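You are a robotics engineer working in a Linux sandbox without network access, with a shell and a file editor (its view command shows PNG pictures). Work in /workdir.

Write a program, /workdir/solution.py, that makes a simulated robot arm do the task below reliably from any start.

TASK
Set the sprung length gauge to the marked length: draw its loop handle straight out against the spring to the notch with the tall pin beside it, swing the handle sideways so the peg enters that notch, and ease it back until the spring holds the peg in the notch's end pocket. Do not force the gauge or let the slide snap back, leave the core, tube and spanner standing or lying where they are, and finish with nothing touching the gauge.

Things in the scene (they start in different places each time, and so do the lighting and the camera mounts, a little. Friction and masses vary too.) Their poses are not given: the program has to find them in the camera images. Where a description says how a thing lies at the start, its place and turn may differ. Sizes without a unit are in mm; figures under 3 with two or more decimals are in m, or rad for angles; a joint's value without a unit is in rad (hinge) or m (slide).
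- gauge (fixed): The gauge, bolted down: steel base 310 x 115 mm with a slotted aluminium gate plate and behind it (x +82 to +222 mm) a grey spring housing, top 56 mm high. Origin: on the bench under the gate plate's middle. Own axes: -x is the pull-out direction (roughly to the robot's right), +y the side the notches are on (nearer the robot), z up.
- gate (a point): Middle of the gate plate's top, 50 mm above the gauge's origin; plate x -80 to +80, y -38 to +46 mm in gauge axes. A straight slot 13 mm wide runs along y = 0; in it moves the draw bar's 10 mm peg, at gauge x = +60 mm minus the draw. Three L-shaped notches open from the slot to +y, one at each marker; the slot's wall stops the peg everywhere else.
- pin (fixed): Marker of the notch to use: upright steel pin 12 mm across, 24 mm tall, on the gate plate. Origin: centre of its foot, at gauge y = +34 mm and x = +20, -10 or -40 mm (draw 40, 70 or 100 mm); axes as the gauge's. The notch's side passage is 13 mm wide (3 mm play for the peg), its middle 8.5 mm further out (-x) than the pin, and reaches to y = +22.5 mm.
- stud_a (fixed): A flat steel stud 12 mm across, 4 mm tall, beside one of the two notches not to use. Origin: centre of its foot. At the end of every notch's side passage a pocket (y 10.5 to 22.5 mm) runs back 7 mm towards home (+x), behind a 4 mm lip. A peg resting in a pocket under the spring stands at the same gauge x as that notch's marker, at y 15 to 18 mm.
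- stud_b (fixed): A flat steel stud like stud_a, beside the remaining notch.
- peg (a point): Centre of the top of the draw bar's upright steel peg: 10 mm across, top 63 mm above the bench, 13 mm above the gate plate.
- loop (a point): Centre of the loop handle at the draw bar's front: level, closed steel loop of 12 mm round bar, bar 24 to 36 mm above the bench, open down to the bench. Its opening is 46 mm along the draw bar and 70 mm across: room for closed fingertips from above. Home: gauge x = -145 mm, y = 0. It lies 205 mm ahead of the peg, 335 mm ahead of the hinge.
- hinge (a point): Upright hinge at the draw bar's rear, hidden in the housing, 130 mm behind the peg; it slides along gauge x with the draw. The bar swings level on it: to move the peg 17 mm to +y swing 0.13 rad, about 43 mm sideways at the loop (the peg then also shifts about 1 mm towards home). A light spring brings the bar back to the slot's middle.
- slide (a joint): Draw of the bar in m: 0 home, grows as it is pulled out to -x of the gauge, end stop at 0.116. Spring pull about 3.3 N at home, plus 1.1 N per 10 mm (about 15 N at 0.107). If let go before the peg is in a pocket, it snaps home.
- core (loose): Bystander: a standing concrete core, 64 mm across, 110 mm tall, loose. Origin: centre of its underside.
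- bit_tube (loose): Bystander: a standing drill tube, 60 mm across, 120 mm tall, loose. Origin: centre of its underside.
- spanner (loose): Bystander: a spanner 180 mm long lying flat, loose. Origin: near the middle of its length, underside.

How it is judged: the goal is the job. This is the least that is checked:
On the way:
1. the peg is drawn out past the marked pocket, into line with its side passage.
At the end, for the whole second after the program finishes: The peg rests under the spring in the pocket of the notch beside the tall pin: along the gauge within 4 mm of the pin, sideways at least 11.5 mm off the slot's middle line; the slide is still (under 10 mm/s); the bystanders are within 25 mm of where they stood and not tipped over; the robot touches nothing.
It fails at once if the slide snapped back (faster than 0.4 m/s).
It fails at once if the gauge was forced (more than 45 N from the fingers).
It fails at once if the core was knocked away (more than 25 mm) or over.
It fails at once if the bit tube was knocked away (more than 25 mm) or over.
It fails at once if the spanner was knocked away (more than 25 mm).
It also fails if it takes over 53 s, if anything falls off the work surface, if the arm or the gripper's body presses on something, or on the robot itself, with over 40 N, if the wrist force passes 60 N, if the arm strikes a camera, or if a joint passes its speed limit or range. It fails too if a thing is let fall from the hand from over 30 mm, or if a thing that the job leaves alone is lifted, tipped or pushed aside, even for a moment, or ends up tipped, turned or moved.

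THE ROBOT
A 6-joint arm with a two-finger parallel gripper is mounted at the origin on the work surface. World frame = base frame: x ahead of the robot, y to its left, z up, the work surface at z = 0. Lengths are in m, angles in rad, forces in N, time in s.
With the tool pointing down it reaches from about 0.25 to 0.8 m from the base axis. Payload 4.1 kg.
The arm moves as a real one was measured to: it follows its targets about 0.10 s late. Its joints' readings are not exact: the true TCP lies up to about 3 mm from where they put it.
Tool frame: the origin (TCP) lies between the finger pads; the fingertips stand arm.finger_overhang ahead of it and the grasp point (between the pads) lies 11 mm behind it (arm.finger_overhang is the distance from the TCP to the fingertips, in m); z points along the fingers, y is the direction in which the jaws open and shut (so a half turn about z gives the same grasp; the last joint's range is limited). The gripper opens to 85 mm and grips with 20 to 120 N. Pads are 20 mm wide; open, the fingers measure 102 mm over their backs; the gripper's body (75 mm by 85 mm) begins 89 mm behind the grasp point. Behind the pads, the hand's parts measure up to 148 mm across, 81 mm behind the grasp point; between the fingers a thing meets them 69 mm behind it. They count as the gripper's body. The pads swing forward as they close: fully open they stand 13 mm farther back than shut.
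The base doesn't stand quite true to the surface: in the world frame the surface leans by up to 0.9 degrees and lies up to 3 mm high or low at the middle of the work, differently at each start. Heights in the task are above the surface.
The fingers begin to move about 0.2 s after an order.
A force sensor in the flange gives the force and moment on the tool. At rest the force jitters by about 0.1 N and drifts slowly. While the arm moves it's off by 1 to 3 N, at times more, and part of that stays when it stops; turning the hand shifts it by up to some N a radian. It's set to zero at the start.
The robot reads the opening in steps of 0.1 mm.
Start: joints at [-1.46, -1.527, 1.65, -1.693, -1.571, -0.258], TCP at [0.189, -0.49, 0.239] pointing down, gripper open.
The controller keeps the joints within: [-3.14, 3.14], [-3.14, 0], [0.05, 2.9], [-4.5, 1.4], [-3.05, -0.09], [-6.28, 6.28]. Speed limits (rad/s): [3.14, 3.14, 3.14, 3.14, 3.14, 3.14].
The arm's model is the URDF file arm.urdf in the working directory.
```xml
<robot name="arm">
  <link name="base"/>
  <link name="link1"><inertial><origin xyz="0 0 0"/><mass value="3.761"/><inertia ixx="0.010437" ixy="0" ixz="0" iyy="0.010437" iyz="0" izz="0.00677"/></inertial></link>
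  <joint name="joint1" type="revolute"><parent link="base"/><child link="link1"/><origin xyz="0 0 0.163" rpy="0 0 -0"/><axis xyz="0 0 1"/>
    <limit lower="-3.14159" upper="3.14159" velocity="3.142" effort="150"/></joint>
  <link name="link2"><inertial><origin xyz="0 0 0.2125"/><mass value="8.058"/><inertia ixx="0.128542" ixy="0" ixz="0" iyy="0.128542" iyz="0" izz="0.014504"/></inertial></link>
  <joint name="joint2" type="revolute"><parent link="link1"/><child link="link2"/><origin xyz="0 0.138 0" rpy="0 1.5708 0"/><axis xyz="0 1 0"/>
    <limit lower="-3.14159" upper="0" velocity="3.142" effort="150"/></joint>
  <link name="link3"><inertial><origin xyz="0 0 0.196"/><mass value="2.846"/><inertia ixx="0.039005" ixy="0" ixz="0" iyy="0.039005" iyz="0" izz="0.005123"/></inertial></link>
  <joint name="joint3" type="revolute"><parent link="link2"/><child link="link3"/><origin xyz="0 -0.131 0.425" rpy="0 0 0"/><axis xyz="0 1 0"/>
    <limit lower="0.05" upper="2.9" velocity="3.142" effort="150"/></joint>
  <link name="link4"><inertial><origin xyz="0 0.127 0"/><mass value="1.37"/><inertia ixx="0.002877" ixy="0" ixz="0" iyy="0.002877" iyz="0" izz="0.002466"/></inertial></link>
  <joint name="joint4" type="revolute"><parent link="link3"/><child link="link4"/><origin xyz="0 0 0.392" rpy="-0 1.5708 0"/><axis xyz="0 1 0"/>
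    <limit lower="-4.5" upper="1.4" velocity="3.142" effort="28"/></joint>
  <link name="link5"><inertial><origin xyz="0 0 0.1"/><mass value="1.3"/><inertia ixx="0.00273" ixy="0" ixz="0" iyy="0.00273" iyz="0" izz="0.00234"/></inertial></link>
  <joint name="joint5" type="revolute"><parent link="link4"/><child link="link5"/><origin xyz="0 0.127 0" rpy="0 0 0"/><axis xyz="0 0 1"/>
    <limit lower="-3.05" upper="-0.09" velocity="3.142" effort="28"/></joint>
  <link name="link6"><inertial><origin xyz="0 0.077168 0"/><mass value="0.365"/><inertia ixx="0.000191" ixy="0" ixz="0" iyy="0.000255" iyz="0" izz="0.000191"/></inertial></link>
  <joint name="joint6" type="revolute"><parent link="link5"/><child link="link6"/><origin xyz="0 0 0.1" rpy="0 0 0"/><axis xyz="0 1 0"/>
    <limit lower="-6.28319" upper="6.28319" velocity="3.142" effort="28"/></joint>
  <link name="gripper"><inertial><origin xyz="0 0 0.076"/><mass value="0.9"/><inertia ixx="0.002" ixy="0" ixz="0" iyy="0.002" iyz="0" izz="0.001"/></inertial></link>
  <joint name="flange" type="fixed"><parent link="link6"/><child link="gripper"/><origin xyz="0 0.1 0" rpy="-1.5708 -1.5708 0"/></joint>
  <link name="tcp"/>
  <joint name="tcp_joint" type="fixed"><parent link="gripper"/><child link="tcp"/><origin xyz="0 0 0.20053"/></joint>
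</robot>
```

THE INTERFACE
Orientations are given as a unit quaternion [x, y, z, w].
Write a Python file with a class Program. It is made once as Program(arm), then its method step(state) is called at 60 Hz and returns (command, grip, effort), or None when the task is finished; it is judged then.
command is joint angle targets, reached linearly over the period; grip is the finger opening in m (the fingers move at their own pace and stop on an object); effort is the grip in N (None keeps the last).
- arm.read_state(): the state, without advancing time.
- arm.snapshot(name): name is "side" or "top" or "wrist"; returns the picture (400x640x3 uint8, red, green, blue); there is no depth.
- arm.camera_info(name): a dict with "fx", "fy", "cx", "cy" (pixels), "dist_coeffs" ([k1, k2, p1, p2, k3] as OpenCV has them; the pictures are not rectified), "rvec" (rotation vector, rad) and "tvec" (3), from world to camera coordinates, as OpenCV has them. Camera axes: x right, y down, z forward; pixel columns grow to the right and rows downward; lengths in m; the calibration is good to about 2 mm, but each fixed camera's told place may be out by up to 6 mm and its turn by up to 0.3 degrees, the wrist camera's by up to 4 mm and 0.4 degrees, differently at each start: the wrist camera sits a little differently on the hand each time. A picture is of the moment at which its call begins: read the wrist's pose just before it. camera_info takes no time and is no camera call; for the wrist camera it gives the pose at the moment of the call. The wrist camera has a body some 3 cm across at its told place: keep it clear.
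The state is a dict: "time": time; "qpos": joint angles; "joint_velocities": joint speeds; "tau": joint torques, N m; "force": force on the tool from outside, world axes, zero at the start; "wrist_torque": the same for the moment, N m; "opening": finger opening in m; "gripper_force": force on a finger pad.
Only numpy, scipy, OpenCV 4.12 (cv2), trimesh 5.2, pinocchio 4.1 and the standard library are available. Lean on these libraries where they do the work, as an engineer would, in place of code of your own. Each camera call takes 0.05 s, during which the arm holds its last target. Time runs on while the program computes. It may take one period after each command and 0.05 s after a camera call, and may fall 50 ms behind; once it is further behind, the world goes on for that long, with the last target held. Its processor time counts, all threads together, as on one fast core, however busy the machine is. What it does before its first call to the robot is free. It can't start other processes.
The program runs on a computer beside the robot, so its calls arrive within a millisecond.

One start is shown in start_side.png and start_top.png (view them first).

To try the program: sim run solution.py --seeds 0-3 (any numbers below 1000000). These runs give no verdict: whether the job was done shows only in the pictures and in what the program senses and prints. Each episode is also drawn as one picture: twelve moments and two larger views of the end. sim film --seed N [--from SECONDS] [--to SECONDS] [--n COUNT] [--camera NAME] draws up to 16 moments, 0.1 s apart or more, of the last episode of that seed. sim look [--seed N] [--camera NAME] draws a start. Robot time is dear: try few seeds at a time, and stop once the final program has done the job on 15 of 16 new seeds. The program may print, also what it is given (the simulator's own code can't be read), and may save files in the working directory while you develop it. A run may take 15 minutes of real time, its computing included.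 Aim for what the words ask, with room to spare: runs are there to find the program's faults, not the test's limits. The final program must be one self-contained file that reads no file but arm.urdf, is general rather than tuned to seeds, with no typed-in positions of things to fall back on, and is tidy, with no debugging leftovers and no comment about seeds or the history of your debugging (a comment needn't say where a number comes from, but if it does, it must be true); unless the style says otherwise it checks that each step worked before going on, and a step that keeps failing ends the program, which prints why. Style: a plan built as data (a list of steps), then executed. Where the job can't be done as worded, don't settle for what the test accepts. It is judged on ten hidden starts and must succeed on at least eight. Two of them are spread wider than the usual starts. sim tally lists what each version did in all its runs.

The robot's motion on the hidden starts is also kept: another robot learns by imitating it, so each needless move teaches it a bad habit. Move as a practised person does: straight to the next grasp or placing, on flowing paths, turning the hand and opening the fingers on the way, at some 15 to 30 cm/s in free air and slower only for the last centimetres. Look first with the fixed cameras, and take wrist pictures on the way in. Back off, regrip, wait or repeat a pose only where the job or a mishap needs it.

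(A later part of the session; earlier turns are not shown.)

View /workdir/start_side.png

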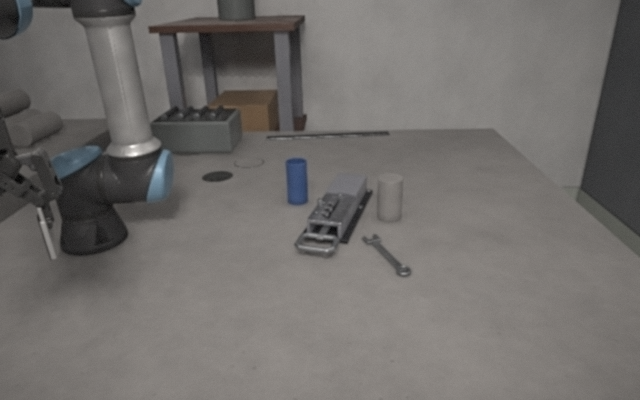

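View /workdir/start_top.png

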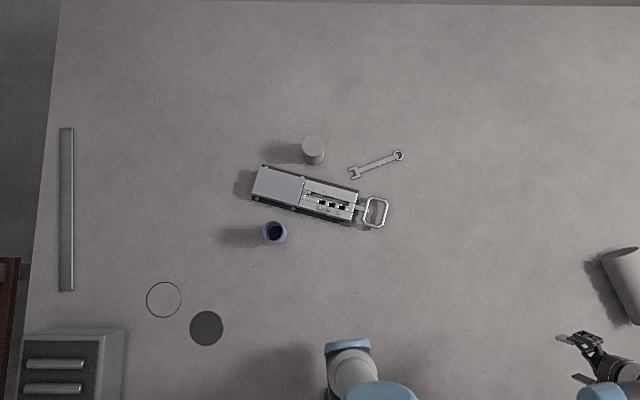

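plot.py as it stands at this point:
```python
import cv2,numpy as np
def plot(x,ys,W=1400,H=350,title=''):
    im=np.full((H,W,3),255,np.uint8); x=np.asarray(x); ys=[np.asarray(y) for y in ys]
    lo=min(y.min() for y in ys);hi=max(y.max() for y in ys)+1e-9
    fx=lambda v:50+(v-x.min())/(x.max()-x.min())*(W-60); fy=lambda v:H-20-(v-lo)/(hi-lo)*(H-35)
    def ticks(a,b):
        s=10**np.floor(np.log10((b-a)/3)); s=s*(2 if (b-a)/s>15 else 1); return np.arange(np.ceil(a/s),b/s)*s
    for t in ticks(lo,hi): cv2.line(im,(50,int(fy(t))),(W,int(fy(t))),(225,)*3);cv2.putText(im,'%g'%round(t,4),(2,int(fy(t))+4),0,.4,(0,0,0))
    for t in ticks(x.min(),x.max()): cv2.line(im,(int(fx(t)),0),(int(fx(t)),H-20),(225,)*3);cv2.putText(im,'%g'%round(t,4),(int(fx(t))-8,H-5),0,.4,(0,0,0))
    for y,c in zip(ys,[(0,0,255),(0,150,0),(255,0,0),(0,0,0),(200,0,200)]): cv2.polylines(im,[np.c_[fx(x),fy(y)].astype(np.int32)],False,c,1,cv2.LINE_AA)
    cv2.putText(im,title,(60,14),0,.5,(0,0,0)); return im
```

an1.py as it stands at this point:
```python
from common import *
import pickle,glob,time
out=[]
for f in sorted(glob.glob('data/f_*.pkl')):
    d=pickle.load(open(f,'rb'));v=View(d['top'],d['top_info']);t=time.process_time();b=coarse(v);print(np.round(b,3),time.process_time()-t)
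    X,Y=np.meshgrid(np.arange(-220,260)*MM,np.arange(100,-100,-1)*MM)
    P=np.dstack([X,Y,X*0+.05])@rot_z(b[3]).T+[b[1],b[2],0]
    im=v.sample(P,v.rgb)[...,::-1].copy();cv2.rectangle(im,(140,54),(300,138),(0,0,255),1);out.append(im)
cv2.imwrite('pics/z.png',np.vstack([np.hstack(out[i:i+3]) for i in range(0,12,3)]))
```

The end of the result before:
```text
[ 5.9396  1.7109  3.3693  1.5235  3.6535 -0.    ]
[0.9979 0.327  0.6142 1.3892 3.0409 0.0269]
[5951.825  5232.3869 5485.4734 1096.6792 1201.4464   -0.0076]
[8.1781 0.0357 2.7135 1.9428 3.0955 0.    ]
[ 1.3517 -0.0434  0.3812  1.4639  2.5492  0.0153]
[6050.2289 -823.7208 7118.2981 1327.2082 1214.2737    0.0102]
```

```bash
cd /workdir; cat > solution.py <<'E'
"""Set the sprung length gauge to the notch marked by the tall pin.

The top camera finds the gauge, and one wrist picture on the way in refines its pose and
shows which marker is the pin. The closed fingertips hook the loop. The draw is measured
from the touch that lifts the slide off its home stop, and the seating is confirmed by the
place at which the spring's pull leaves the fingers.

Lengths are in m, angles in rad, forces in N and times in s.
"""
from collections import deque
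from dataclasses import dataclass
from typing import Callable, Optional

import cv2
import numpy as np
import pinocchio as pin
from scipy.optimize import least_squares

MM = 1e-3
PERIOD = 1 / 60

# The gauge, in its own axes.
PLATE_Z = 50 * MM
MARKER_XS = (20 * MM, -10 * MM, -40 * MM)
MARKER_Y, MARKER_RADIUS = 34 * MM, 6 * MM
PIN_HEIGHT, STUD_HEIGHT = 24 * MM, 4 * MM
PEG_HOME_X = 60 * MM
PASSAGE_OFFSET = 8.5 * MM       # from a pocket out to the middle of its side passage
HINGE_TO_PEG = 130 * MM
SPRING_PRELOAD, SPRING_RATE = 3.3, 110.0

# The hand in the loop.
HOOK_RADIUS = 350.5 * MM        # hinge to TCP while the fingers bear on the front bar
ENTRY_X = -148 * MM             # middle of the free part of the loop's opening
ENTRY_GAP = 12.5 * MM           # from there to the touch on the front bar
HOOK_Z = 15 * MM                # fingertip heights: in the loop, just over it, clear of it
HOVER_Z = 58 * MM
CLEAR_Z = 100 * MM
SWING = 0.130
GRIP_FORCE = 100.0
JOINT_STIFFNESS = np.array([6000.0, 6000.0, 6000.0, 1200.0, 1200.0, 1200.0])  # N m/rad
SERVO_LAG = 0.12

# Force changes that count as a touch, as a blocked swing and as too much.
TOUCH_FORCE = 2.0
BLOCKED_FORCE = 5.0
MAX_FORCE = 28.0

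# Changes to the draw and the swing for each attempt at the notch.
NOTCH_TRIMS = ((0.0, 0.0), (2 * MM, 0.012), (-2 * MM, 0.012), (0.0, 0.035))


class StepFailed(Exception):
    """A step's check did not hold."""


def rot_z(angle):
    c, s = np.cos(angle), np.sin(angle)
    return np.array([[c, -s, 0.0], [s, c, 0.0], [0.0, 0.0, 1.0]])


# ------------------------------------------------------------------------------ vision

@dataclass
class Pose:
    """Place and heading of the gauge in the world."""
    origin: np.ndarray
    yaw: float

    def to_world(self, points):
        return np.asarray(points) @ rot_z(self.yaw).T + self.origin

    def to_gauge(self, points):
        return (np.asarray(points) - self.origin) @ rot_z(self.yaw)

    def shifted(self, offset, turn=0.0):
        return Pose(self.to_world(offset), self.yaw + turn)


class View:
    """A calibrated camera and, optionally, its picture as log brightness."""

    def __init__(self, info, picture=None):
        self.rotation = cv2.Rodrigues(np.asarray(info["rvec"], float))[0]
        self.translation = np.asarray(info["tvec"], float)
        self.centre = -self.rotation.T @ self.translation
        self.focal = np.array([info["fx"], info["fy"]])
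        self.principal = np.array([info["cx"], info["cy"]])
        self.radial = np.asarray(info["dist_coeffs"], float)[[4, 1, 0]]
        if picture is not None:
            grey = cv2.cvtColor(picture, cv2.COLOR_RGB2GRAY).astype(np.float32)
            self.image = np.log(cv2.GaussianBlur(grey, (0, 0), 0.6) + 20)

    def project(self, points):
        local = points @ self.rotation.T + self.translation
        ray = local[..., :2] / local[..., 2:]
        r2 = (ray * ray).sum(-1, keepdims=True)
        return ray * (1 + r2 * np.polyval(self.radial, r2)) * self.focal + self.principal

    def sample(self, pose, x, y, z):
        """The picture's values at a 2-D array of points given in the axes of pose."""
        points = pose.to_world(np.stack(np.broadcast_arrays(x, y, z), -1))
        pixels = self.project(points).astype(np.float32)
        return cv2.remap(self.image, pixels, None, cv2.INTER_LINEAR,
                         borderMode=cv2.BORDER_REPLICATE)


def draw_gauge(x, y):
    """Rough brightness of the gauge from above, relative to the bench."""
    def box(x0, x1, y0, y1):
        return (x > x0 * MM) & (x < x1 * MM) & (y > y0 * MM) & (y < y1 * MM)

    shade = np.zeros(x.shape, np.float32)
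    shade[box(-84, 226, -53, 62)] = -0.9                                 # base
    shade[box(-80, 222, -38, 46)] = 0.25                                 # plate and housing
    shade[box(-63, 67, -6.5, 6.5)] = -0.4                                # slot
    for marker in np.array(MARKER_XS) / MM:                              # notches
        shade[box(marker - 15, marker - 2, 6, 22.5)] = -1.3
        shade[box(marker - 15, marker + 5, 10.5, 22.5)] = -1.3
    shade[box(-180, -110, -47, 47) & ~box(-168, -122, -35, 35)] = 0.25   # loop
    return shade


def match_gauge(view, guess, window, reach, turns, cell):
    """Best match of the drawn gauge near guess, on the picture rectified to the plate.

    window (x0, x1, y0, y1) is the part of the drawing used, reach (x, y) how far it is
    shifted, and turns the headings tried. Returns the pose and its correlation.
    """
    def band_pass(image):
        return cv2.GaussianBlur(image, (0, 0), 0.8) - cv2.GaussianBlur(image, (0, 0), 4)

    xs, ys = np.arange(*window[:2], cell), np.arange(*window[2:], cell)
    nx, ny = (int(r / cell) for r in reach)
    scene = band_pass(view.sample(
        guess, xs[0] + cell * np.arange(-nx, len(xs) + nx),
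        ys[0] + cell * np.arange(-ny, len(ys) + ny)[:, None], PLATE_Z))
    x, y = np.meshgrid(xs, ys)
    matches = []
    for turn in turns:
        c, s = np.cos(turn), np.sin(turn)
        drawing = band_pass(draw_gauge(c * x + s * y, c * y - s * x))
        _, score, _, (i, j) = cv2.minMaxLoc(
            cv2.matchTemplate(scene, drawing, cv2.TM_CCORR_NORMED))
        matches.append((guess.shifted([(i - nx) * cell, (j - ny) * cell, 0.0], turn), score))
    return max(matches, key=lambda match: match[1])


def search_bench(view):
    """Find the gauge anywhere in the arm's reach, its loop roughly to the robot's right."""
    workspace = Pose(np.array([0.5, 0.0, 0.0]), np.pi / 2)
    pose, score = match_gauge(view, workspace, (-0.2, 0.24, -0.24, 0.24), (0.5, 0.32),
                              np.radians(np.arange(-60, 61, 3)), 4 * MM)
    if score < 0.5:
        raise StepFailed(f"no gauge in the top picture (best match {score:.2f})")
    return pose


def plate_features():
    """Short straight marks on the plate's top: middles, normals, and which are lines.

    The lines are the scale's ticks. The rest are the rims of the slot and the notches that
    face away from the wrist camera, with their normals towards the bright metal.
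    """
    rows = [(x * MM, -14 * MM, 1, 0, 1) for x in range(-60, 51, 10)]
    rows += [(x * MM, -6.5 * MM, 0, -1, 0) for x in range(-55, 46, 7)]
    rows += [(x - 15 * MM, 14 * MM, -1, 0, 0) for x in MARKER_XS]
    rows = np.array(rows)
    return rows[:, :2], rows[:, 2:4], rows[:, 4] > 0


def fit_plate(view, pose):
    """Refine pose on the plate's marks. Returns it and the share of marks that agree."""
    middles, normals, is_line = plate_features()
    tangents = normals[:, ::-1]
    step, span = 0.2 * MM, 5
    across = step * np.arange(-20, 21)
    along = MM * np.linspace(-2.5, 2.5, 6)
    for _ in range(3):
        points = (middles[:, None, None] + normals[:, None, None] * across[:, None, None]
                  + tangents[:, None, None] * along[:, None]).reshape(len(middles), -1, 2)
        profiles = view.sample(pose, points[..., 0], points[..., 1], PLATE_Z)
        profiles = np.exp(profiles).reshape(len(middles), len(across), -1).mean(-1)
        before, at, after = profiles[:, :-2 * span], profiles[:, span:-span], profiles[:, 2 * span:]
        response = np.where(is_line[:, None], before + after - 2 * at, after - before)
        offsets = across[span:-span][response.argmax(1)]

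        camera = pose.to_gauge(view.centre)
        spread = (middles - camera[:2]) / (camera[2] - PLATE_Z)
        swept = middles[:, ::-1] * [-1, 1]
        jacobian = np.c_[normals, (normals * spread).sum(1), (normals * swept).sum(1)]
        fit = least_squares(lambda d: jacobian @ d - offsets, np.zeros(4), lambda d: jacobian,
                            loss="soft_l1", f_scale=0.2 * MM, gtol=1e-12)
        pose = pose.shifted(fit.x[:3], fit.x[3])
    return pose, np.mean(np.abs(fit.fun) < 0.6 * MM)


def rim_strength(view, pose, x, height):
    """How clearly a marker's round top shows at this height above the plate."""
    angles = np.linspace(0, 2 * np.pi, 48, endpoint=False)[:, None]
    step = 0.4 * MM
    radii = MARKER_RADIUS + step * np.arange(-3, 4)
    polar = view.sample(pose, x + radii * np.cos(angles), MARKER_Y + radii * np.sin(angles),
                        PLATE_Z + height)
    radial = np.abs(np.gradient(polar, step, axis=1))
    around = np.abs(np.roll(polar, 1, 0) - np.roll(polar, -1, 0)) / (2 * angles[1] * radii)
    return np.sqrt(np.clip((radial - around).max(1) * MM, 0, 0.15)).mean()


def marker_tallness(view, pose):
    """For each marker, how much more it looks like the pin than like a stud."""
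    return np.array([rim_strength(view, pose, x, PIN_HEIGHT)
                     - rim_strength(view, pose, x, STUD_HEIGHT) for x in MARKER_XS])


def read_gate(view, guess):
    """The gauge's refined pose and the pin's gauge x, from a wrist picture."""
    pose, score = match_gauge(view, guess, (-0.085, 0.045, -0.05, 0.035), (0.024, 0.024),
                              np.radians(np.arange(-4, 4.1, 2)), 1 * MM)
    pose, agreeing = fit_plate(view, pose)
    if score < 0.35 or agreeing < 0.75:
        raise StepFailed(f"the gate plate does not fit the wrist picture "
                         f"(match {score:.2f}, {agreeing:.0%} of its marks)")
    tallness = marker_tallness(view, pose)
    second, first = np.sort(tallness)[-2:]
    if first - second < 0.06:
        raise StepFailed(f"the pin can't be told from the studs ({np.round(tallness, 2)})")
    return pose, MARKER_XS[tallness.argmax()]


def gate_in_sight(view, pose):
    """Whether the markers and the scale lie in the wrist picture, above the hand."""
    corners = [(x, y, z) for x in (-70 * MM, 40 * MM)
               for y, z in ((-25 * MM, PLATE_Z), (40 * MM, PLATE_Z + PIN_HEIGHT))]
    pixels = view.project(pose.to_world(corners))
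    return bool(np.all((pixels > (12, 25)) & (pixels < (628, 320))))


# ------------------------------------------------------------------------------ motion

class Track:
    """A coordinate (or vector) driven by smooth strokes, which blend where they overlap."""

    def __init__(self, value):
        self.value = self.goal = value
        self.strokes = []

    def move_to(self, goal, speed, ramp, delay=0.0):
        """Add a stroke that cruises at speed, gaining and losing it over ramp seconds."""
        change = goal - self.goal
        self.strokes.append([-delay, change, max(np.linalg.norm(change) / speed, PERIOD), ramp])
        self.goal = goal

    def halt(self):
        self.goal, self.strokes = self.value, []

    def time_left(self):
        return max((cruise + ramp - age for age, _, cruise, ramp in self.strokes), default=0.0)

    def advance(self):
        def eased(age, ramp):
            u = min(max(age / ramp, 0.0), 1.0)
            return ramp * (u ** 3 - u ** 4 / 2) + max(age - ramp, 0.0)

        self.value = self.goal
        for stroke in self.strokes:
            stroke[0] += PERIOD
            age, change, cruise, ramp = stroke
            done = (eased(age, ramp) - eased(age - cruise, ramp)) / cruise
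            self.value = self.value - (1 - done) * change
        self.strokes = [s for s in self.strokes if s[0] < s[2] + s[3]]


class Hand:
    """The downward hand, steered in the gauge's own terms.

    place and heading fix a frame along the gauge. From its origin the hand is drawn out
    along -x and swung about the draw bar's hinge, with its jaws along the bar.
    """

    def __init__(self, overhang):
        self.model = pin.buildModelFromUrdf("arm.urdf")
        self.data = self.model.createData()
        self.tcp = self.model.getFrameId("tcp")
        self.overhang = overhang

    def start(self, qpos):
        self.joints = np.array(qpos)
        pose = self.forward(self.joints)
        self.place = Track(pose.translation[:2].copy())
        self.height = Track(pose.translation[2] - self.overhang)
        self.heading = Track(np.arctan2(pose.rotation[1, 0], pose.rotation[0, 0]) + np.pi / 2)
        self.draw, self.swing = Track(0.0), Track(0.0)
        self.tracks = (self.place, self.height, self.heading, self.draw, self.swing)

    def forward(self, joints):
        return pin.updateFramePlacement(self._at(joints), self.data, self.tcp).copy()

    def _at(self, joints):
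        pin.forwardKinematics(self.model, self.data, joints)
        return self.model

    def frame(self):
        return Pose(np.append(self.place.value, 0.0), self.heading.value)

    def time_left(self):
        return max(track.time_left() for track in self.tracks)

    def halt(self):
        for track in self.tracks:
            track.halt()

    def measure(self, qpos):
        """The draw and the swing that the joints' readings give."""
        x, y, _ = self.frame().to_gauge(self.forward(qpos).translation)
        swing = np.arcsin(np.clip(y / HOOK_RADIUS, -1, 1))
        return -x + (HOOK_RADIUS - HINGE_TO_PEG) * (1 - np.cos(swing)), swing

    def command(self, pull):
        """Advance one period; joint targets, allowing for their yield to the spring's pull."""
        for track in self.tracks:
            track.advance()
        frame, swing = self.frame(), self.swing.value
        # The draw is the peg's, so the peg crosses a side passage in a straight line.
        x = -self.draw.value + (HOOK_RADIUS - HINGE_TO_PEG) * (1 - np.cos(swing))
        target = pin.SE3(
            rot_z(frame.yaw - swing - np.pi / 2) @ np.diag([1.0, -1.0, -1.0]),
            frame.to_world([x, HOOK_RADIUS * np.sin(swing), self.height.value + self.overhang]))
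        for _ in range(3):
            error = pin.log6(self.forward(self.joints).actInv(target)).vector
            jacobian = pin.computeFrameJacobian(self.model, self.data, self.joints, self.tcp)
            self.joints = self.joints + np.linalg.solve(jacobian, error)
        load = target.rotation.T @ rot_z(frame.yaw) @ [pull, 0.0, 0.0]
        return self.joints - jacobian[:3].T @ load / JOINT_STIFFNESS


# -------------------------------------------------------------------------------- plan

@dataclass
class Step:
    """One step of the plan. After a failure, recover runs and the plan goes back by rewind."""
    name: str
    action: Callable
    tries: int = 1
    recover: Optional[Callable] = None
    rewind: int = 0


class Program:
    def __init__(self, arm):
        self.arm = arm
        self.hand = Hand(arm.finger_overhang)
        self.state = None
        self.forces = deque(maxlen=30)   # recent readings, in the gauge's axes
        self.free_force = None           # the reading with the fingers free in the loop
        self.gauge = None
        self.pocket_draw = None          # the slide's draw with the peg in the marked pocket
        self.home = None                 # the hand's draw with the slide at home
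        self.seated = False
        self.attempt = 0
        notch_tries = len(NOTCH_TRIMS)
        self.plan = [
            Step("find the gauge", self.find_gauge, tries=3),
            Step("reach over the loop", self.reach_over_loop),
            Step("read the gate", self.read_gate, tries=4, recover=self.await_new_view),
            Step("enter the loop", self.enter_loop),
            Step("take up the loop", self.take_up_loop, tries=2, recover=self.ease_home),
            Step("draw to the passage", self.draw_to_passage),
            Step("swing into the notch", self.swing_in, notch_tries, self.leave_notch, rewind=1),
            Step("ease into the pocket", self.ease_in, notch_tries, self.leave_notch, rewind=2),
            Step("let go", self.let_go),
        ]
        self.execution = self.execute()

    def step(self, state):
        if self.state is None:
            self.hand.start(state["qpos"])
        self.state = state
        self.forces.append(np.asarray(state["force"]) @ rot_z(self.hand.heading.goal))
        try:
            next(self.execution)
        except StopIteration:
            return None
        return self.hand.command(self.spring_pull(self.hand.draw.value)), 0.0, GRIP_FORCE

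    def execute(self):
        """Run the plan. Actions are generators that yield once per control period."""
        failures = [0] * len(self.plan)
        index = 0
        while index < len(self.plan):
            step = self.plan[index]
            try:
                yield from step.action() or ()
                index += 1
            except StepFailed as reason:
                failures[index] += 1
                print(f"'{step.name}' failed: {reason}")
                if failures[index] >= step.tries or self.attempt + 1 >= len(NOTCH_TRIMS):
                    yield from self.give_up()
                    print(f"Stopped: could not {step.name}: {reason}")
                    return
                if step.recover:
                    yield from step.recover()
                index -= step.rewind
        print(f"Gauge set to a draw of {self.pocket_draw / MM:.0f} mm.")

    # Sensing.

    def force(self, samples=3):
        """Force on the fingers in the gauge's axes, averaged over the last readings."""
        return np.mean(list(self.forces)[-samples:], axis=0) - self.free_force

    def measured(self):
        return self.hand.measure(self.state["qpos"])

    def spring_pull(self, draw):
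        """The pull that the fingers should feel with the hand at this draw."""
        if self.home is None:
            return 0.0
        rest = self.home + (self.pocket_draw if self.seated else 0.0)
        share = np.clip((draw - rest) / (3 * MM), 0.0, 1.0)
        return share * (SPRING_PRELOAD + SPRING_RATE * (draw - self.home))

    def look(self, camera):
        info = self.arm.camera_info(camera)
        return View(info, self.arm.snapshot(camera))

    def flow(self, track, lead=0.0):
        """Go on until track is within lead seconds of its goal, watching the force."""
        while track.time_left() > lead:
            yield
            if self.free_force is not None and np.linalg.norm(self.force()) > MAX_FORCE:
                self.hand.halt()
                raise StepFailed(f"{np.linalg.norm(self.force()):.0f} N on the fingers")

    @staticmethod
    def wait(seconds):
        for _ in range(round(seconds / PERIOD)):
            yield

    # The steps.

    def find_gauge(self):
        self.gauge = search_bench(self.look("top"))

    def reach_over_loop(self):
        """Set off on one arc to just over the loop; done once the gate comes into view."""
        hand = self.hand
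        hand.place.move_to(self.gauge.to_world([ENTRY_X, 0, 0])[:2], 0.28, 0.7)
        travel = hand.place.time_left()
        turn = abs(self.gauge.yaw - hand.heading.goal)
        hand.heading.move_to(self.gauge.yaw, max(turn / max(travel - 1.2, 0.6), 0.01), 0.7)
        hand.height.move_to(HOVER_Z, 0.2, 0.7, delay=travel - 0.9)
        yield from self.flow(hand.place, 0.45)
        while not gate_in_sight(View(self.arm.camera_info("wrist")), self.gauge):
            if hand.time_left() == 0:
                raise StepFailed("the gate never came into the wrist camera's view")
            yield

    def read_gate(self):
        self.gauge, pin_x = read_gate(self.look("wrist"), self.gauge)
        self.pocket_draw = PEG_HOME_X - pin_x

    def enter_loop(self):
        hand = self.hand
        hand.place.move_to(self.gauge.to_world([ENTRY_X, 0, 0])[:2], 0.05, 0.4)
        hand.heading.move_to(self.gauge.yaw, 0.25, 0.4)
        while hand.height.time_left() > 0.5 or hand.place.time_left() > 0.1:
            yield
        if self.state["opening"] > 2 * MM:
            raise StepFailed("the fingers have not closed")
        self.free_force = np.mean(self.forces, axis=0)
        hand.height.move_to(HOOK_Z, 0.09, 0.4)
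        while hand.height.time_left() > 0.15:
            yield
            if self.force()[2] > 8.0:
                hand.halt()
                raise StepFailed("the fingertips landed on something")

    def take_up_loop(self):
        """Creep outwards until the spring's preload shows where the slide's home is."""
        hand = self.hand
        hand.draw.move_to(ENTRY_GAP + 14 * MM, 0.03, 0.2)
        draws = deque(maxlen=4)
        while hand.draw.time_left() > 0:
            yield
            draws.append(self.measured()[0])
            readings = np.array(self.forces)
            before = readings[-13:-3].mean(0)
            rise = readings[-3:, 0] - before[0]
            if len(draws) == 4 and draws[0] > 1 * MM and rise.min() > TOUCH_FORCE:
                self.free_force = before
                self.home = (draws[0] + draws[1]) / 2
                return
        raise StepFailed("no pull from the spring was felt")

    def passage_draw(self):
        return self.home + self.pocket_draw + PASSAGE_OFFSET + NOTCH_TRIMS[self.attempt][0]

    def draw_to_passage(self):
        self.hand.draw.move_to(self.passage_draw(), 0.12, 0.45)
        yield from self.flow(self.hand.draw, 0.08)
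        pull, expected = self.force()[0], self.spring_pull(self.measured()[0])
        if pull < 0.5 * expected:
            raise StepFailed(f"the spring pulls {pull:.1f} N, not about {expected:.1f} N")

    def swing_in(self):
        """Carry the peg across the side passage; a side force early on means it missed."""
        hand = self.hand
        before = self.force(6)[1]
        hand.swing.move_to(SWING + NOTCH_TRIMS[self.attempt][1], 0.17, 0.35)
        while hand.swing.time_left() > 0.05:
            yield
            swing = self.measured()[1]
            side = before - (rot_z(swing) @ self.force())[1]
            if side > BLOCKED_FORCE and swing < 0.6 * SWING:
                hand.swing.halt()
                raise StepFailed(f"the peg met the slot's wall at a swing of {swing:.3f} rad")

    def ease_in(self):
        """Give way to the spring, and check that its pull ends where the pocket does."""
        hand = self.hand
        pocket = self.home + self.pocket_draw
        half_pull = self.spring_pull(pocket) / 2
        self.seated = True
        hand.draw.move_to(pocket - 5 * MM, 0.03, 0.25)
        slack_at = None
        while slack_at is None and hand.draw.time_left() > 0:
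            yield
            if self.force(2)[0] < half_pull:
                slack_at = self.measured()[0] - pocket
        if slack_at is None or abs(slack_at) > 3.5 * MM:
            self.seated = False
            raise StepFailed("the spring still pulls beyond the pocket" if slack_at is None else
                             f"the peg stopped {slack_at / MM:.1f} mm from the pocket's end")

    def let_go(self):
        hand = self.hand
        hand.draw.move_to(self.home + self.pocket_draw - 10 * MM, 0.03, 0.25)
        yield from self.wait(0.1)
        hand.height.move_to(CLEAR_Z, 0.17, 0.45)
        yield from self.flow(hand.height)
        yield from self.wait(SERVO_LAG)
        if np.linalg.norm(self.force(6)) > BLOCKED_FORCE:
            raise StepFailed("the fingers are still loaded")

    # Mishaps.

    def await_new_view(self):
        yield from self.wait(0.1)

    def glide(self, track, goal, speed):
        track.move_to(goal, speed, 0.3)
        yield from self.wait(track.time_left() + SERVO_LAG)

    def back_to_slot(self):
        yield from self.glide(self.hand.draw, self.passage_draw(), 0.04)
        yield from self.glide(self.hand.swing, 0.0, 0.15)

    def leave_notch(self):
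        yield from self.back_to_slot()
        self.attempt += 1

    def ease_home(self):
        yield from self.glide(self.hand.draw, 0.0, 0.06)

    def give_up(self):
        """Hand the slide back gently and lift clear, so that nothing snaps or stays loaded."""
        self.hand.halt()
        if not self.seated:
            if self.hand.swing.value:
                yield from self.back_to_slot()
            yield from self.ease_home()
        yield from self.glide(self.hand.height, max(CLEAR_Z, self.hand.height.value), 0.1)
E
cat > an5.py <<'E'
from solution import *
import pickle,glob,time
np.set_printoptions(precision=4,suppress=True,linewidth=150)
for f in sorted(glob.glob('data/f_*.pkl')):
    d=pickle.load(open(f,'rb'));t=time.process_time();v=View(d['top_info'],d['top'])
    print(match_gauge(v,Pose(np.array([0.5, 0.0, 0.0]), np.pi / 2), (-0.2, 0.24, -0.24, 0.24), (0.5, 0.32),np.radians(np.arange(-60, 61, 3)), 4 * MM),time.process_time()-t)
for f in sorted(glob.glob('data/p1*')):
    d=pickle.load(open(f,'rb'));p=d['pics'][0];g=search_bench(View(p['info'],p['img']));print(g)
    for p in d['pics'][2:8]:
        t=time.process_time();v=View(p['info'],p['img'])
        po,sc=match_gauge(v,g,(-0.085, 0.045, -0.05, 0.035), (0.024, 0.024),np.radians(np.arange(-4, 4.1, 2)), 1 * MM)
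        p2,a=fit_plate(v,po);print(gate_in_sight(v,g),'%.2f %.2f'%(sc,a),po.origin,p2.origin,'%.4f'%p2.yaw,marker_tallness(v,p2),'%.3f'%(time.process_time()-t))
E
python an5.py
```

```text
(Pose(origin=array([0.608, 0.132, 0.   ]), yaw=np.float64(1.361356816555577)), 0.7517602443695068) 0.10859577799999998
(Pose(origin=array([0.636, 0.188, 0.   ]), yaw=np.float64(1.8849555921538759)), 0.7180036902427673) 0.10297220100000004
(Pose(origin=array([0.584, 0.136, 0.   ]), yaw=np.float64(1.6755160819145563)), 0.7102218270301819) 0.09300119699999998
(Pose(origin=array([0.5  , 0.096, 0.   ]), yaw=np.float64(1.3089969389957472)), 0.7806119918823242) 0.09381468700000006
(Pose(origin=array([0.596, 0.012, 0.   ]), yaw=np.float64(1.361356816555577)), 0.7596887350082397) 0.08439431899999983
(Pose(origin=array([0.596, 0.112, 0.   ]), yaw=np.float64(1.4660765716752369)), 0.7763614058494568) 0.08558549199999987
(Pose(origin=array([0.508, 0.188, 0.   ]), yaw=np.float64(1.413716694115407)), 0.7641554474830627) 0.08431026399999997
(Pose(origin=array([0.556, 0.144, 0.   ]), yaw=np.float64(1.5184364492350666)), 0.7809509038925171) 0.08881648399999986
(Pose(origin=array([0.476, 0.116, 0.   ]), yaw=np.float64(1.7802358370342162)), 0.7747495770454407) 0.08450196099999996
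(Pose(origin=array([0.6 , 0.12, 0.  ]), yaw=np.float64(1.7802358370342162)), 0.7388680577278137) 0.08502533300000015
(Pose(origin=array([ 0.628, -0.024,  0.   ]), yaw=np.float64(1.361356816555577)), 0.7083234190940857) 0.0928080779999998
(Pose(origin=array([0.58 , 0.008, 0.   ]), yaw=np.float64(1.3089969389957472)), 0.7019633054733276) 0.08685507599999998
Pose(origin=array([0.5  , 0.096, 0.   ]), yaw=np.float64(1.3089969389957472))
False 0.63 0.77 [0.495  0.1005 0.    ] [0.4945 0.0956 0.0069] 1.3207 [-0.095   0.1382 -0.0579] 0.018
True 0.58 1.00 [0.4945 0.0985 0.    ] [0.4952 0.095  0.0077] 1.3270 [-0.1344  0.1036 -0.194 ] 0.017
True 0.58 1.00 [0.4952 0.0973 0.    ] [0.4957 0.0951 0.0076] 1.3267 [-0.1616  0.104  -0.1892] 0.016
True 0.56 1.00 [0.4952 0.0973 0.    ] [0.4955 0.0952 0.0072] 1.3247 [-0.1529  0.075  -0.1813] 0.016
False 0.50 1.00 [0.4945 0.0985 0.    ] [0.4954 0.0949 0.0072] 1.3281 [-0.1618  0.1096 -0.1825] 0.016
False 0.35 0.90 [0.4947 0.0995 0.    ] [0.4952 0.0952 0.006 ] 1.3231 [-0.1053  0.1015 -0.2095] 0.016
Pose(origin=array([0.636, 0.188, 0.   ]), yaw=np.float64(1.8849555921538759))
False 0.57 0.83 [0.6398 0.1829 0.    ] [0.6398 0.182  0.0005] 1.8752 [-0.1972 -0.1837  0.0277] 0.018
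True 0.71 1.00 [0.6404 0.181  0.    ] [ 0.6402  0.1819 -0.0004] 1.8807 [-0.1357 -0.1115  0.0931] 0.016
True 0.72 1.00 [0.6413 0.1813 0.    ] [ 0.6403  0.1813 -0.0003] 1.8818 [-0.2019 -0.204   0.1153] 0.016
True 0.71 1.00 [0.6413 0.1813 0.    ] [ 0.6404  0.1812 -0.0001] 1.8803 [-0.2228 -0.2151  0.076 ] 0.016
False 0.63 1.00 [0.6426 0.1807 0.    ] [ 0.6403  0.1813 -0.0001] 1.8790 [-0.2297 -0.2086  0.1087] 0.017
False 0.53 0.93 [0.6426 0.1807 0.    ] [0.6404 0.181  0.0002] 1.8848 [-0.2135 -0.2005  0.12  ] 0.017
```

```bash
cd /workdir; python - <<'E'
s=open('solution.py').read()
s=s.replace('''        return pin.updateFramePlacement(self._at(joints), self.data, self.tcp).copy()

    def _at(self, joints):
        pin.forwardKinematics(self.model, self.data, joints)
        return self.model
''','''        pin.framesForwardKinematics(self.model, self.data, joints)
        return self.data.oMf[self.tcp].copy()
''')
s=s.replace('''        hand.height.move_to(HOOK_Z, 0.09, 0.4)''','''        # The picture and the nominal bench tell the gauge's height about equally well.
        hand.height.move_to(HOOK_Z + self.gauge.origin[2] / 2, 0.09, 0.4)''').replace('HOOK_Z = 15','HOOK_Z = 16')
open('solution.py','w').write(s)
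E
cat > tail.py <<'E'

import pickle as _pk, time as _tm
_P=Program
class Program(_P):
    def __init__(s,arm):
        super().__init__(arm); s.log=[]; s.pics=[]; s.tag=''
        for st in s.plan:
            def w(a=st.action,n=st.name):
                s.tag=n; return a()
            st.action=w
    def look(s,c):
        i=s.arm.camera_info(c); im=s.arm.snapshot(c); s.pics.append((c,i,im,s.gauge,s.state['time'],s.hand.height.value)); return View(i,im)
    def step(s,st):
        r=super().step(st); h=s.hand
        s.log.append(dict(t=st['time'],F=s.forces[-1],m=s.measured(),c=(h.draw.value,h.swing.value),p=h.forward(st['qpos']).translation,tag=s.tag,q=st['qpos']))
        if r is None:
            s.look('wrist'); s.look('top')
            _pk.dump(dict(log=s.log,pics=[(c,i,im,None if g is None else (g.origin,g.yaw),t,z) for c,i,im,g,t,z in s.pics],g=(s.gauge.origin,s.gauge.yaw),home=s.home,pocket=s.pocket_draw,free=s.free_force),open('/workdir/data/%s_%.4f_%.4f.pkl'%(RUN,*s.gauge.origin[:2]),'wb'))
            print('home %.1f'%((s.home or 0)*1e3), np.round(s.gauge.origin,4), round(s.gauge.yaw,3))
        return r
E
cat > mk.sh <<'E'
cat solution.py > dev.py; echo "RUN='$1'" >> dev.py; cat tail.py >> dev.py; [ -n "$2" ] && cat $2 >> dev.py; true
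E
cat > an6.py <<'E'
import pickle,glob,sys,cv2,numpy as np
from plot import plot
P=[]
for f in sorted(glob.glob('data/%s_*'%sys.argv[1])):
    d=pickle.load(open(f,'rb'));L=d['log'];g=lambda k:np.array([l[k] for l in L])
    t=g('t');m=g('m');F=g('F')-d['free'];k=t>t[g('tag')=='enter the loop'][0]
    sp=np.r_[0,np.linalg.norm(np.diff(g('p'),axis=0),axis=1)/np.diff(t)]
    P.append(np.hstack([plot(t[k],[*F[k].T,m[k,1]*50,np.clip((m[k,0]-d['home']-d['pocket'])*1e3,-5,12)],W=1200,H=400,title=f),plot(t,[sp,g('p')[:,2]],W=600,H=400)]))
cv2.imwrite('pics/z.png',np.vstack(P))
E
sh mk.sh r1; sim run dev.py --seeds 0-2; python an6.py r1
```

View /workdir/pics/z.png

```text
seed 0: ran (9.22 s, 0.05 s of it while the program computed)
  peaks (forces smoothed over 0.04 s; joint_speed as a share of its limit): {'wrist_N': 13.86, 'joint_speed': 0.22}
  printed:
    Gauge set to a draw of 70 mm.
    home 11.4 [0.4947 0.0951 0.0078] 1.327
seed 1: ran (10.42 s, 0.05 s of it while the program computed)
  peaks (forces smoothed over 0.04 s; joint_speed as a share of its limit): {'wrist_N': 15.76, 'joint_speed': 0.19}
  printed:
    Gauge set to a draw of 100 mm.
    home 15.5 [ 0.6401  0.1814 -0.    ] 1.879
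seed 2: ran (9.59 s, 0.06 s of it while the program computed)
  peaks (forces smoothed over 0.04 s; joint_speed as a share of its limit): {'wrist_N': 14.99, 'joint_speed': 0.2}
  printed:
    Gauge set to a draw of 70 mm.
    home 11.5 [0.6001 0.1309 0.    ] 1.365
seed 0 drawn, picture: /workdir/pics/film_17_0.png
seed 1 drawn, picture: /workdir/pics/film_17_1.png
seed 2 drawn, picture: /workdir/pics/film_17_2.png
3 run
```

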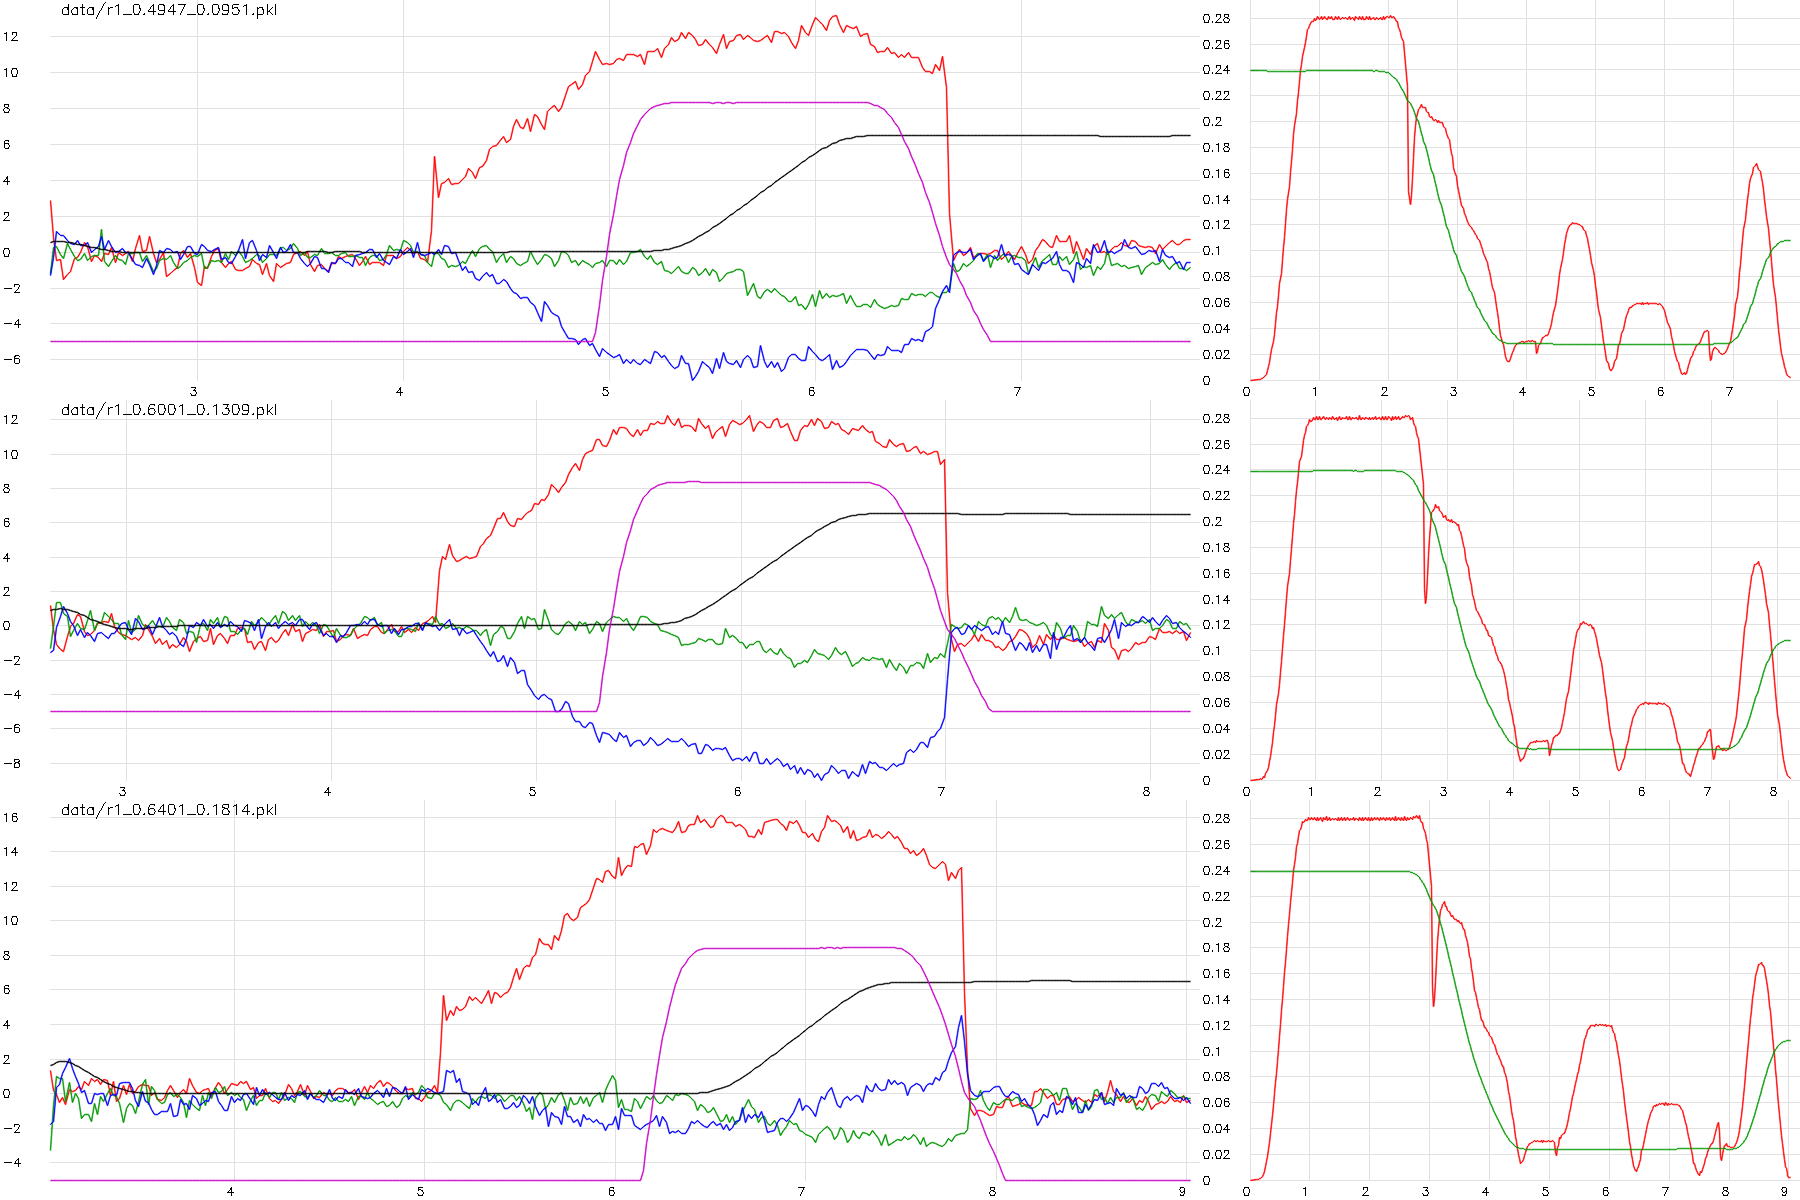

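View /workdir/pics/film_17_1.png

```bash
cd /workdir; cat > an7.py <<'E'
from solution import *
import pickle,glob,sys
np.set_printoptions(precision=2,suppress=True,linewidth=170)
def rect(info,im,pose,x0,x1,y0,y1,res,z=.05):
    v=View(info);X,Y=np.meshgrid(np.arange(x1,x0,-res)*MM,np.arange(y0,y1,res)*MM)
    u=v.project(pose.to_world(np.dstack([X,Y,X*0+z]))).astype(np.float32)
    return cv2.remap(im[...,::-1].copy(),u,None,cv2.INTER_CUBIC)
O=[]
for f in sorted(glob.glob('data/%s_*'%sys.argv[1])):
    d=pickle.load(open(f,'rb'));g=Pose(*d['g']);P=d['pics'];c,i,im,g0,t,z=P[-3]
    v=View(i,im);po,sc=match_gauge(v,Pose(*g0),(-0.085, 0.045, -0.05, 0.035), (0.024, 0.024),np.radians(np.arange(-4, 4.1, 2)), 1 * MM);p2,a=fit_plate(v,po)
    L=d['log'];e=[l for l in L if l['tag']=='ease into the pocket'][-1];F=np.array([l['F'] for l in L if l['tag'] in('draw to the passage','swing into the notch','ease into the pocket','let go')])-d['free']
    print(f[5:-4],'n%d z%.0f sc%.2f ag%.2f'%(len(P)-3,z*1e3,sc,a),marker_tallness(v,p2),'corr',Pose(*g0).to_gauge(g.origin)*1e3,'%.1fdeg'%np.degrees(g.yaw-g0[1]),'home %.1f'%(d['home']*1e3),'pocket %.0f'%(d['pocket']*1e3),'slack %.1f'%((e['m'][0]-d['home']-d['pocket'])*1e3),'Fmax %.0f'%np.linalg.norm(F,axis=1).max(),'T %.1f'%L[-1]['t'])
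    a=rect(i,im,g,-85,70,-45,55,.5); b=rect(P[-1][1],P[-1][2],Pose(*g0),-85,70,-45,55,.5)
    cv2.putText(a,'%.0f'%(d['pocket']*1e3),(5,20),0,.6,(0,0,255),2);O.append(np.hstack([a,b]))
while len(O)%3:O.append(O[0]*0)
cv2.imwrite('pics/z.png',np.vstack([np.hstack(O[i:i+3]) for i in range(0,len(O),3)]))
E
python an7.py r1
```

View /workdir/pics/z.png

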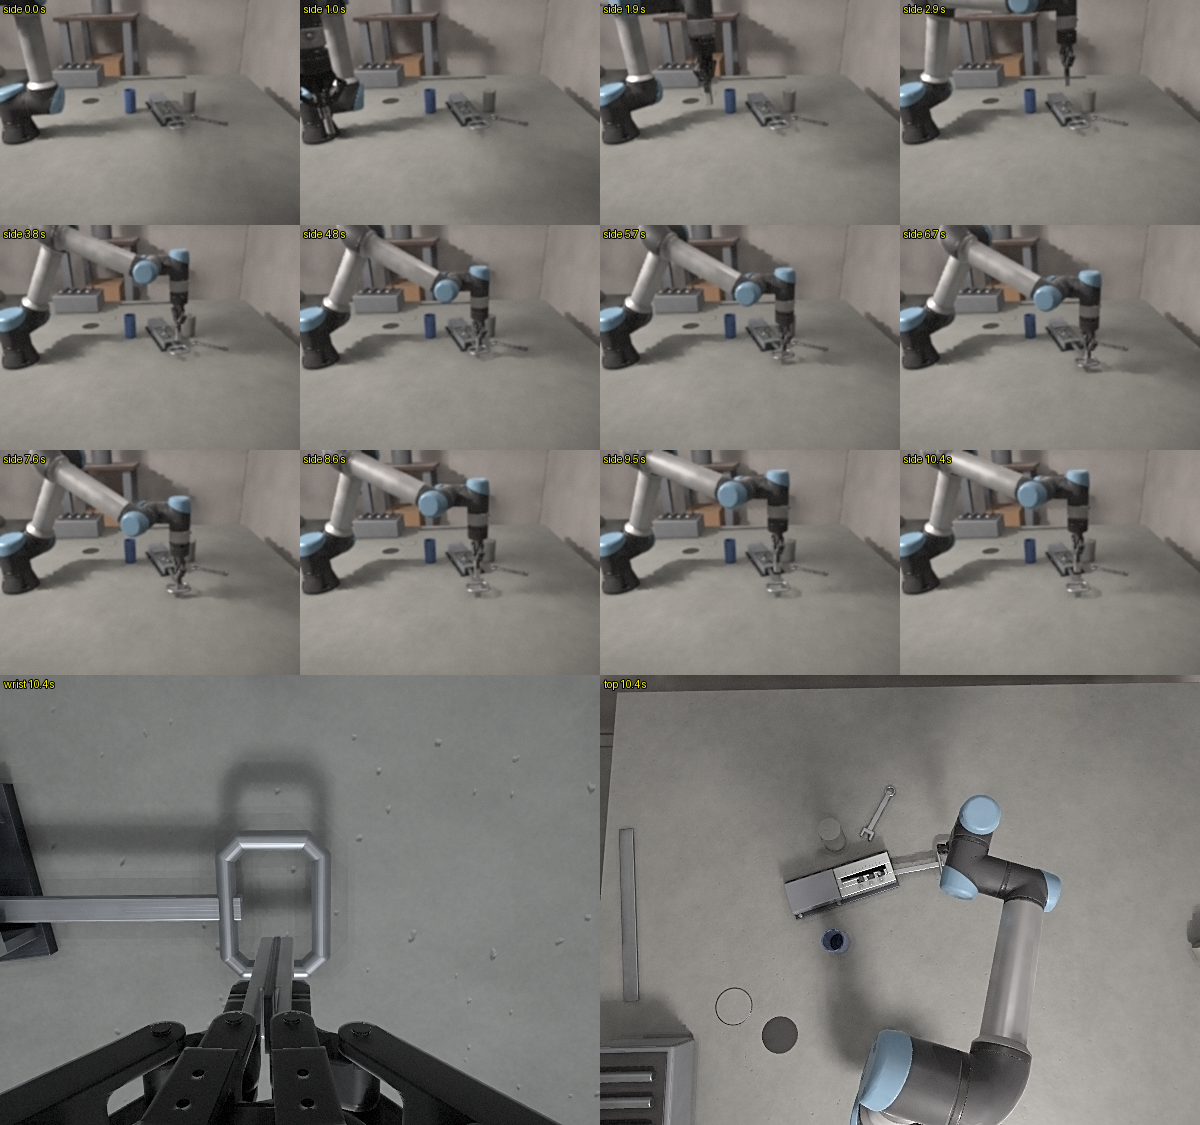

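```text
r1_0.4947_0.0951 n1 z204 sc0.66 ag1.00 [-0.08  0.17 -0.09] corr [-2.21  4.87  7.8 ] 1.0deg home 11.4 pocket 70 slack -0.7 Fmax 15 T 7.8
r1_0.6001_0.1309 n1 z205 sc0.68 ag1.00 [-0.08  0.08 -0.08] corr [-2.73  7.54  0.  ] 0.2deg home 11.5 pocket 70 slack -0.2 Fmax 15 T 8.2
r1_0.6401_0.1814 n1 z204 sc0.75 ag1.00 [-0.16 -0.16  0.12] corr [-7.52 -1.84 -0.02] -0.3deg home 15.5 pocket 100 slack 0.1 Fmax 16 T 9.0
```

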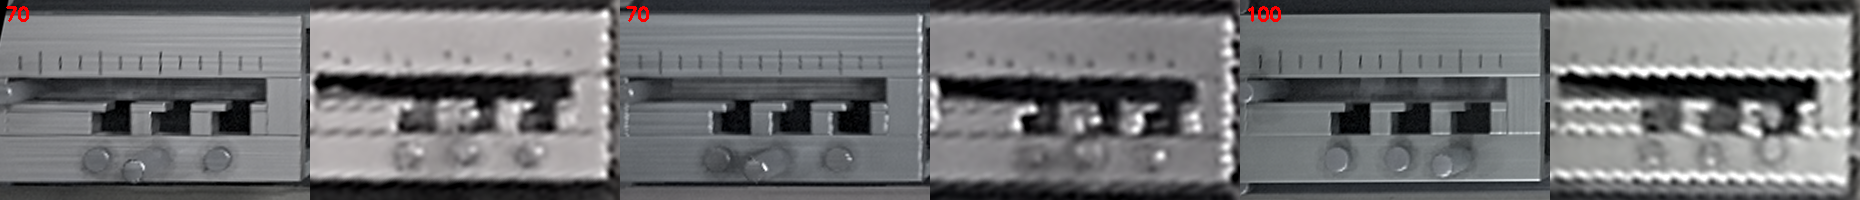

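```bash
cd /workdir; python - <<'E'
s=open('solution.py').read()
def rep(a,b):
    global s
    assert s.count(a)==1,a
    s=s.replace(a,b)
rep('SWING = 0.130\n','SWING = 0.127                   # puts the peg in the middle of the pocket\'s width\n')
rep('(-2 * MM, 0.012), (0.0, 0.035))','(-2 * MM, 0.012), (0.0, 0.04))')
rep('''                yield from step.action() or ()
''','''                for _ in step.action() or ():
                    yield
                    self.check_load()
''')
rep('''    def flow(self, track, lead=0.0):
        """Go on until track is within lead seconds of its goal, watching the force."""
        while track.time_left() > lead:
            yield
            if self.free_force is not None and np.linalg.norm(self.force()) > MAX_FORCE:
                self.hand.halt()
                raise StepFailed(f"{np.linalg.norm(self.force()):.0f} N on the fingers")
''','''    def check_load(self):
        load = np.linalg.norm(self.force())
        if load > MAX_FORCE:
            self.hand.halt()
            raise StepFailed(f"{load:.0f} N on the fingers")

    # Pacing.

    @staticmethod
    def flow(track, lead=0.0):
        """Go on until track is within lead seconds of its goal."""
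        while track.time_left() > lead:
            yield
''')
rep('self.free_force = None           #','self.free_force = np.zeros(3)    #')
rep('''            if side > BLOCKED_FORCE and swing < 0.6 * SWING:
                hand.swing.halt()
                raise StepFailed(f"the peg met the slot's wall at a swing of {swing:.3f} rad")
''','''            if side > BLOCKED_FORCE:
                hand.swing.halt()
                if swing < 0.7 * SWING:
                    raise StepFailed(f"the peg met the slot's wall at a swing of {swing:.3f} rad")
                # The peg is at the passage's far end: unload it so that it slides freely.
                yield from self.glide(hand.swing, swing - 0.004, 0.17)
''')
rep('''            self.seated = False
            raise''','''            hand.draw.halt()
            self.seated = False
            raise''')
rep('''        while hand.height.time_left() > 0.5 or hand.place.time_left() > 0.1:
            yield
''','''        yield from self.flow(hand.place, 0.1)
        yield from self.flow(hand.height, 0.5)
''')
g='''    def glide(self, track, goal, speed):
        track.move_to(goal, speed, 0.3)
        yield from self.wait(track.time_left() + SERVO_LAG)

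'''
rep(g,'')
rep('    # The steps.\n',g+'    # The steps.\n')
rep('''    def time_left(self):
        return max(track.time_left() for track in self.tracks)

''','')
rep('if hand.time_left() == 0:','if hand.height.time_left() == 0:')
open('solution.py','w').write(s)
E
cat > an8.py <<'E'
from solution import *
import pickle,glob
np.set_printoptions(precision=2,suppress=True,linewidth=170)
rng=np.random.default_rng(0)
for f in sorted(glob.glob('data/r1_*')):
    d=pickle.load(open(f,'rb'));c,i,im,g0,t,z=d['pics'][-3];v=View(i,im);R=[]
    for k in range(30):
        g=Pose(*g0).shifted(rng.uniform(-1,1,3)*[.012,.012,.005],rng.uniform(-.035,.035))
        try: p,x=read_gate(v,g);R.append([*(Pose(*d['g']).to_gauge(p.origin)*1e3),np.degrees(p.yaw-d['g'][1]),x*1e3])
        except StepFailed as e: print(e)
    print(np.mean(R,0),np.std(R,0),np.ptp(R,axis=0))
# kinematic rehearsal of wide starts
d=pickle.load(open(sorted(glob.glob('data/f_*'))[0],'rb'));q0=d['state']['qpos']
h=Hand(.008);h.start(q0);v=View(d['wrist_info']);C=h.forward(q0).actInv(pin.SE3(v.rotation.T,v.centre))
class A: finger_overhang=.008
for x in(.4,.55,.72):
  for y in(-.15,.1,.3):
    o=[]
    for yaw in(-40,0,40):
        p=Program(A);h=p.hand;h.start(q0);p.gauge=Pose(np.array([x,y,0]),np.radians(90+yaw));next(p.reach_over_loop());Q=[q0]*7;Z=[]
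        while h.height.time_left()>0:
            Q.append(h.command(0));T=(h.forward(Q[-7])*C).inverse();i=dict(d['wrist_info'],rvec=cv2.Rodrigues(T.rotation)[0],tvec=T.translation)
            if h.place.time_left()<=.45 and gate_in_sight(View(i),p.gauge):Z.append(h.height.value*1e3)
        o.append('z %.0f..%.0f n%d qd%.1f'%(max(Z),min(Z),len(Z),np.abs(np.diff(Q,axis=0)).max()*60))
    print(x,y,o)
E
python an8.py
```

```text
[ -0.    -0.02   0.     0.   -10.  ] [0.04 0.02 0.07 0.01 0.  ] [0.16 0.07 0.32 0.06 0.  ]
[  0.05   0.01  -0.09  -0.   -10.  ] [0.05 0.02 0.09 0.02 0.  ] [0.19 0.09 0.36 0.1  0.  ]
[  0.07   0.02  -0.14  -0.   -40.  ] [0.08 0.01 0.18 0.01 0.  ] [0.33 0.06 0.69 0.06 0.  ]
0.4 -0.15 ['z 205..103 n33 qd0.6', 'z 204..102 n33 qd1.4', 'z 205..104 n33 qd1.7']
0.4 0.1 ['z 204..102 n33 qd0.9', 'z 206..102 n34 qd0.8', 'z 204..103 n33 qd0.8']
0.4 0.3 ['z 204..102 n33 qd1.1', 'z 205..104 n33 qd0.9', 'z 204..102 n33 qd0.8']
0.55 -0.15 ['z 205..104 n33 qd0.6', 'z 205..104 n33 qd0.7', 'z 204..102 n33 qd0.9']
0.55 0.1 ['z 206..102 n34 qd0.7', 'z 204..103 n33 qd0.6', 'z 204..103 n33 qd0.6']
0.55 0.3 ['z 205..104 n33 qd0.8', 'z 205..104 n33 qd0.7', 'z 205..104 n33 qd0.7']
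0.72 -0.15 ['z 204..103 n33 qd0.5', 'z 206..102 n34 qd0.7', 'z 205..104 n33 qd1.2']
0.72 0.1 ['z 204..103 n33 qd0.6', 'z 206..102 n34 qd0.6', 'z 205..104 n33 qd0.9']
0.72 0.3 ['z 204..103 n33 qd0.7', 'z 205..103 n33 qd0.6', 'z 205..103 n33 qd1.0']
```

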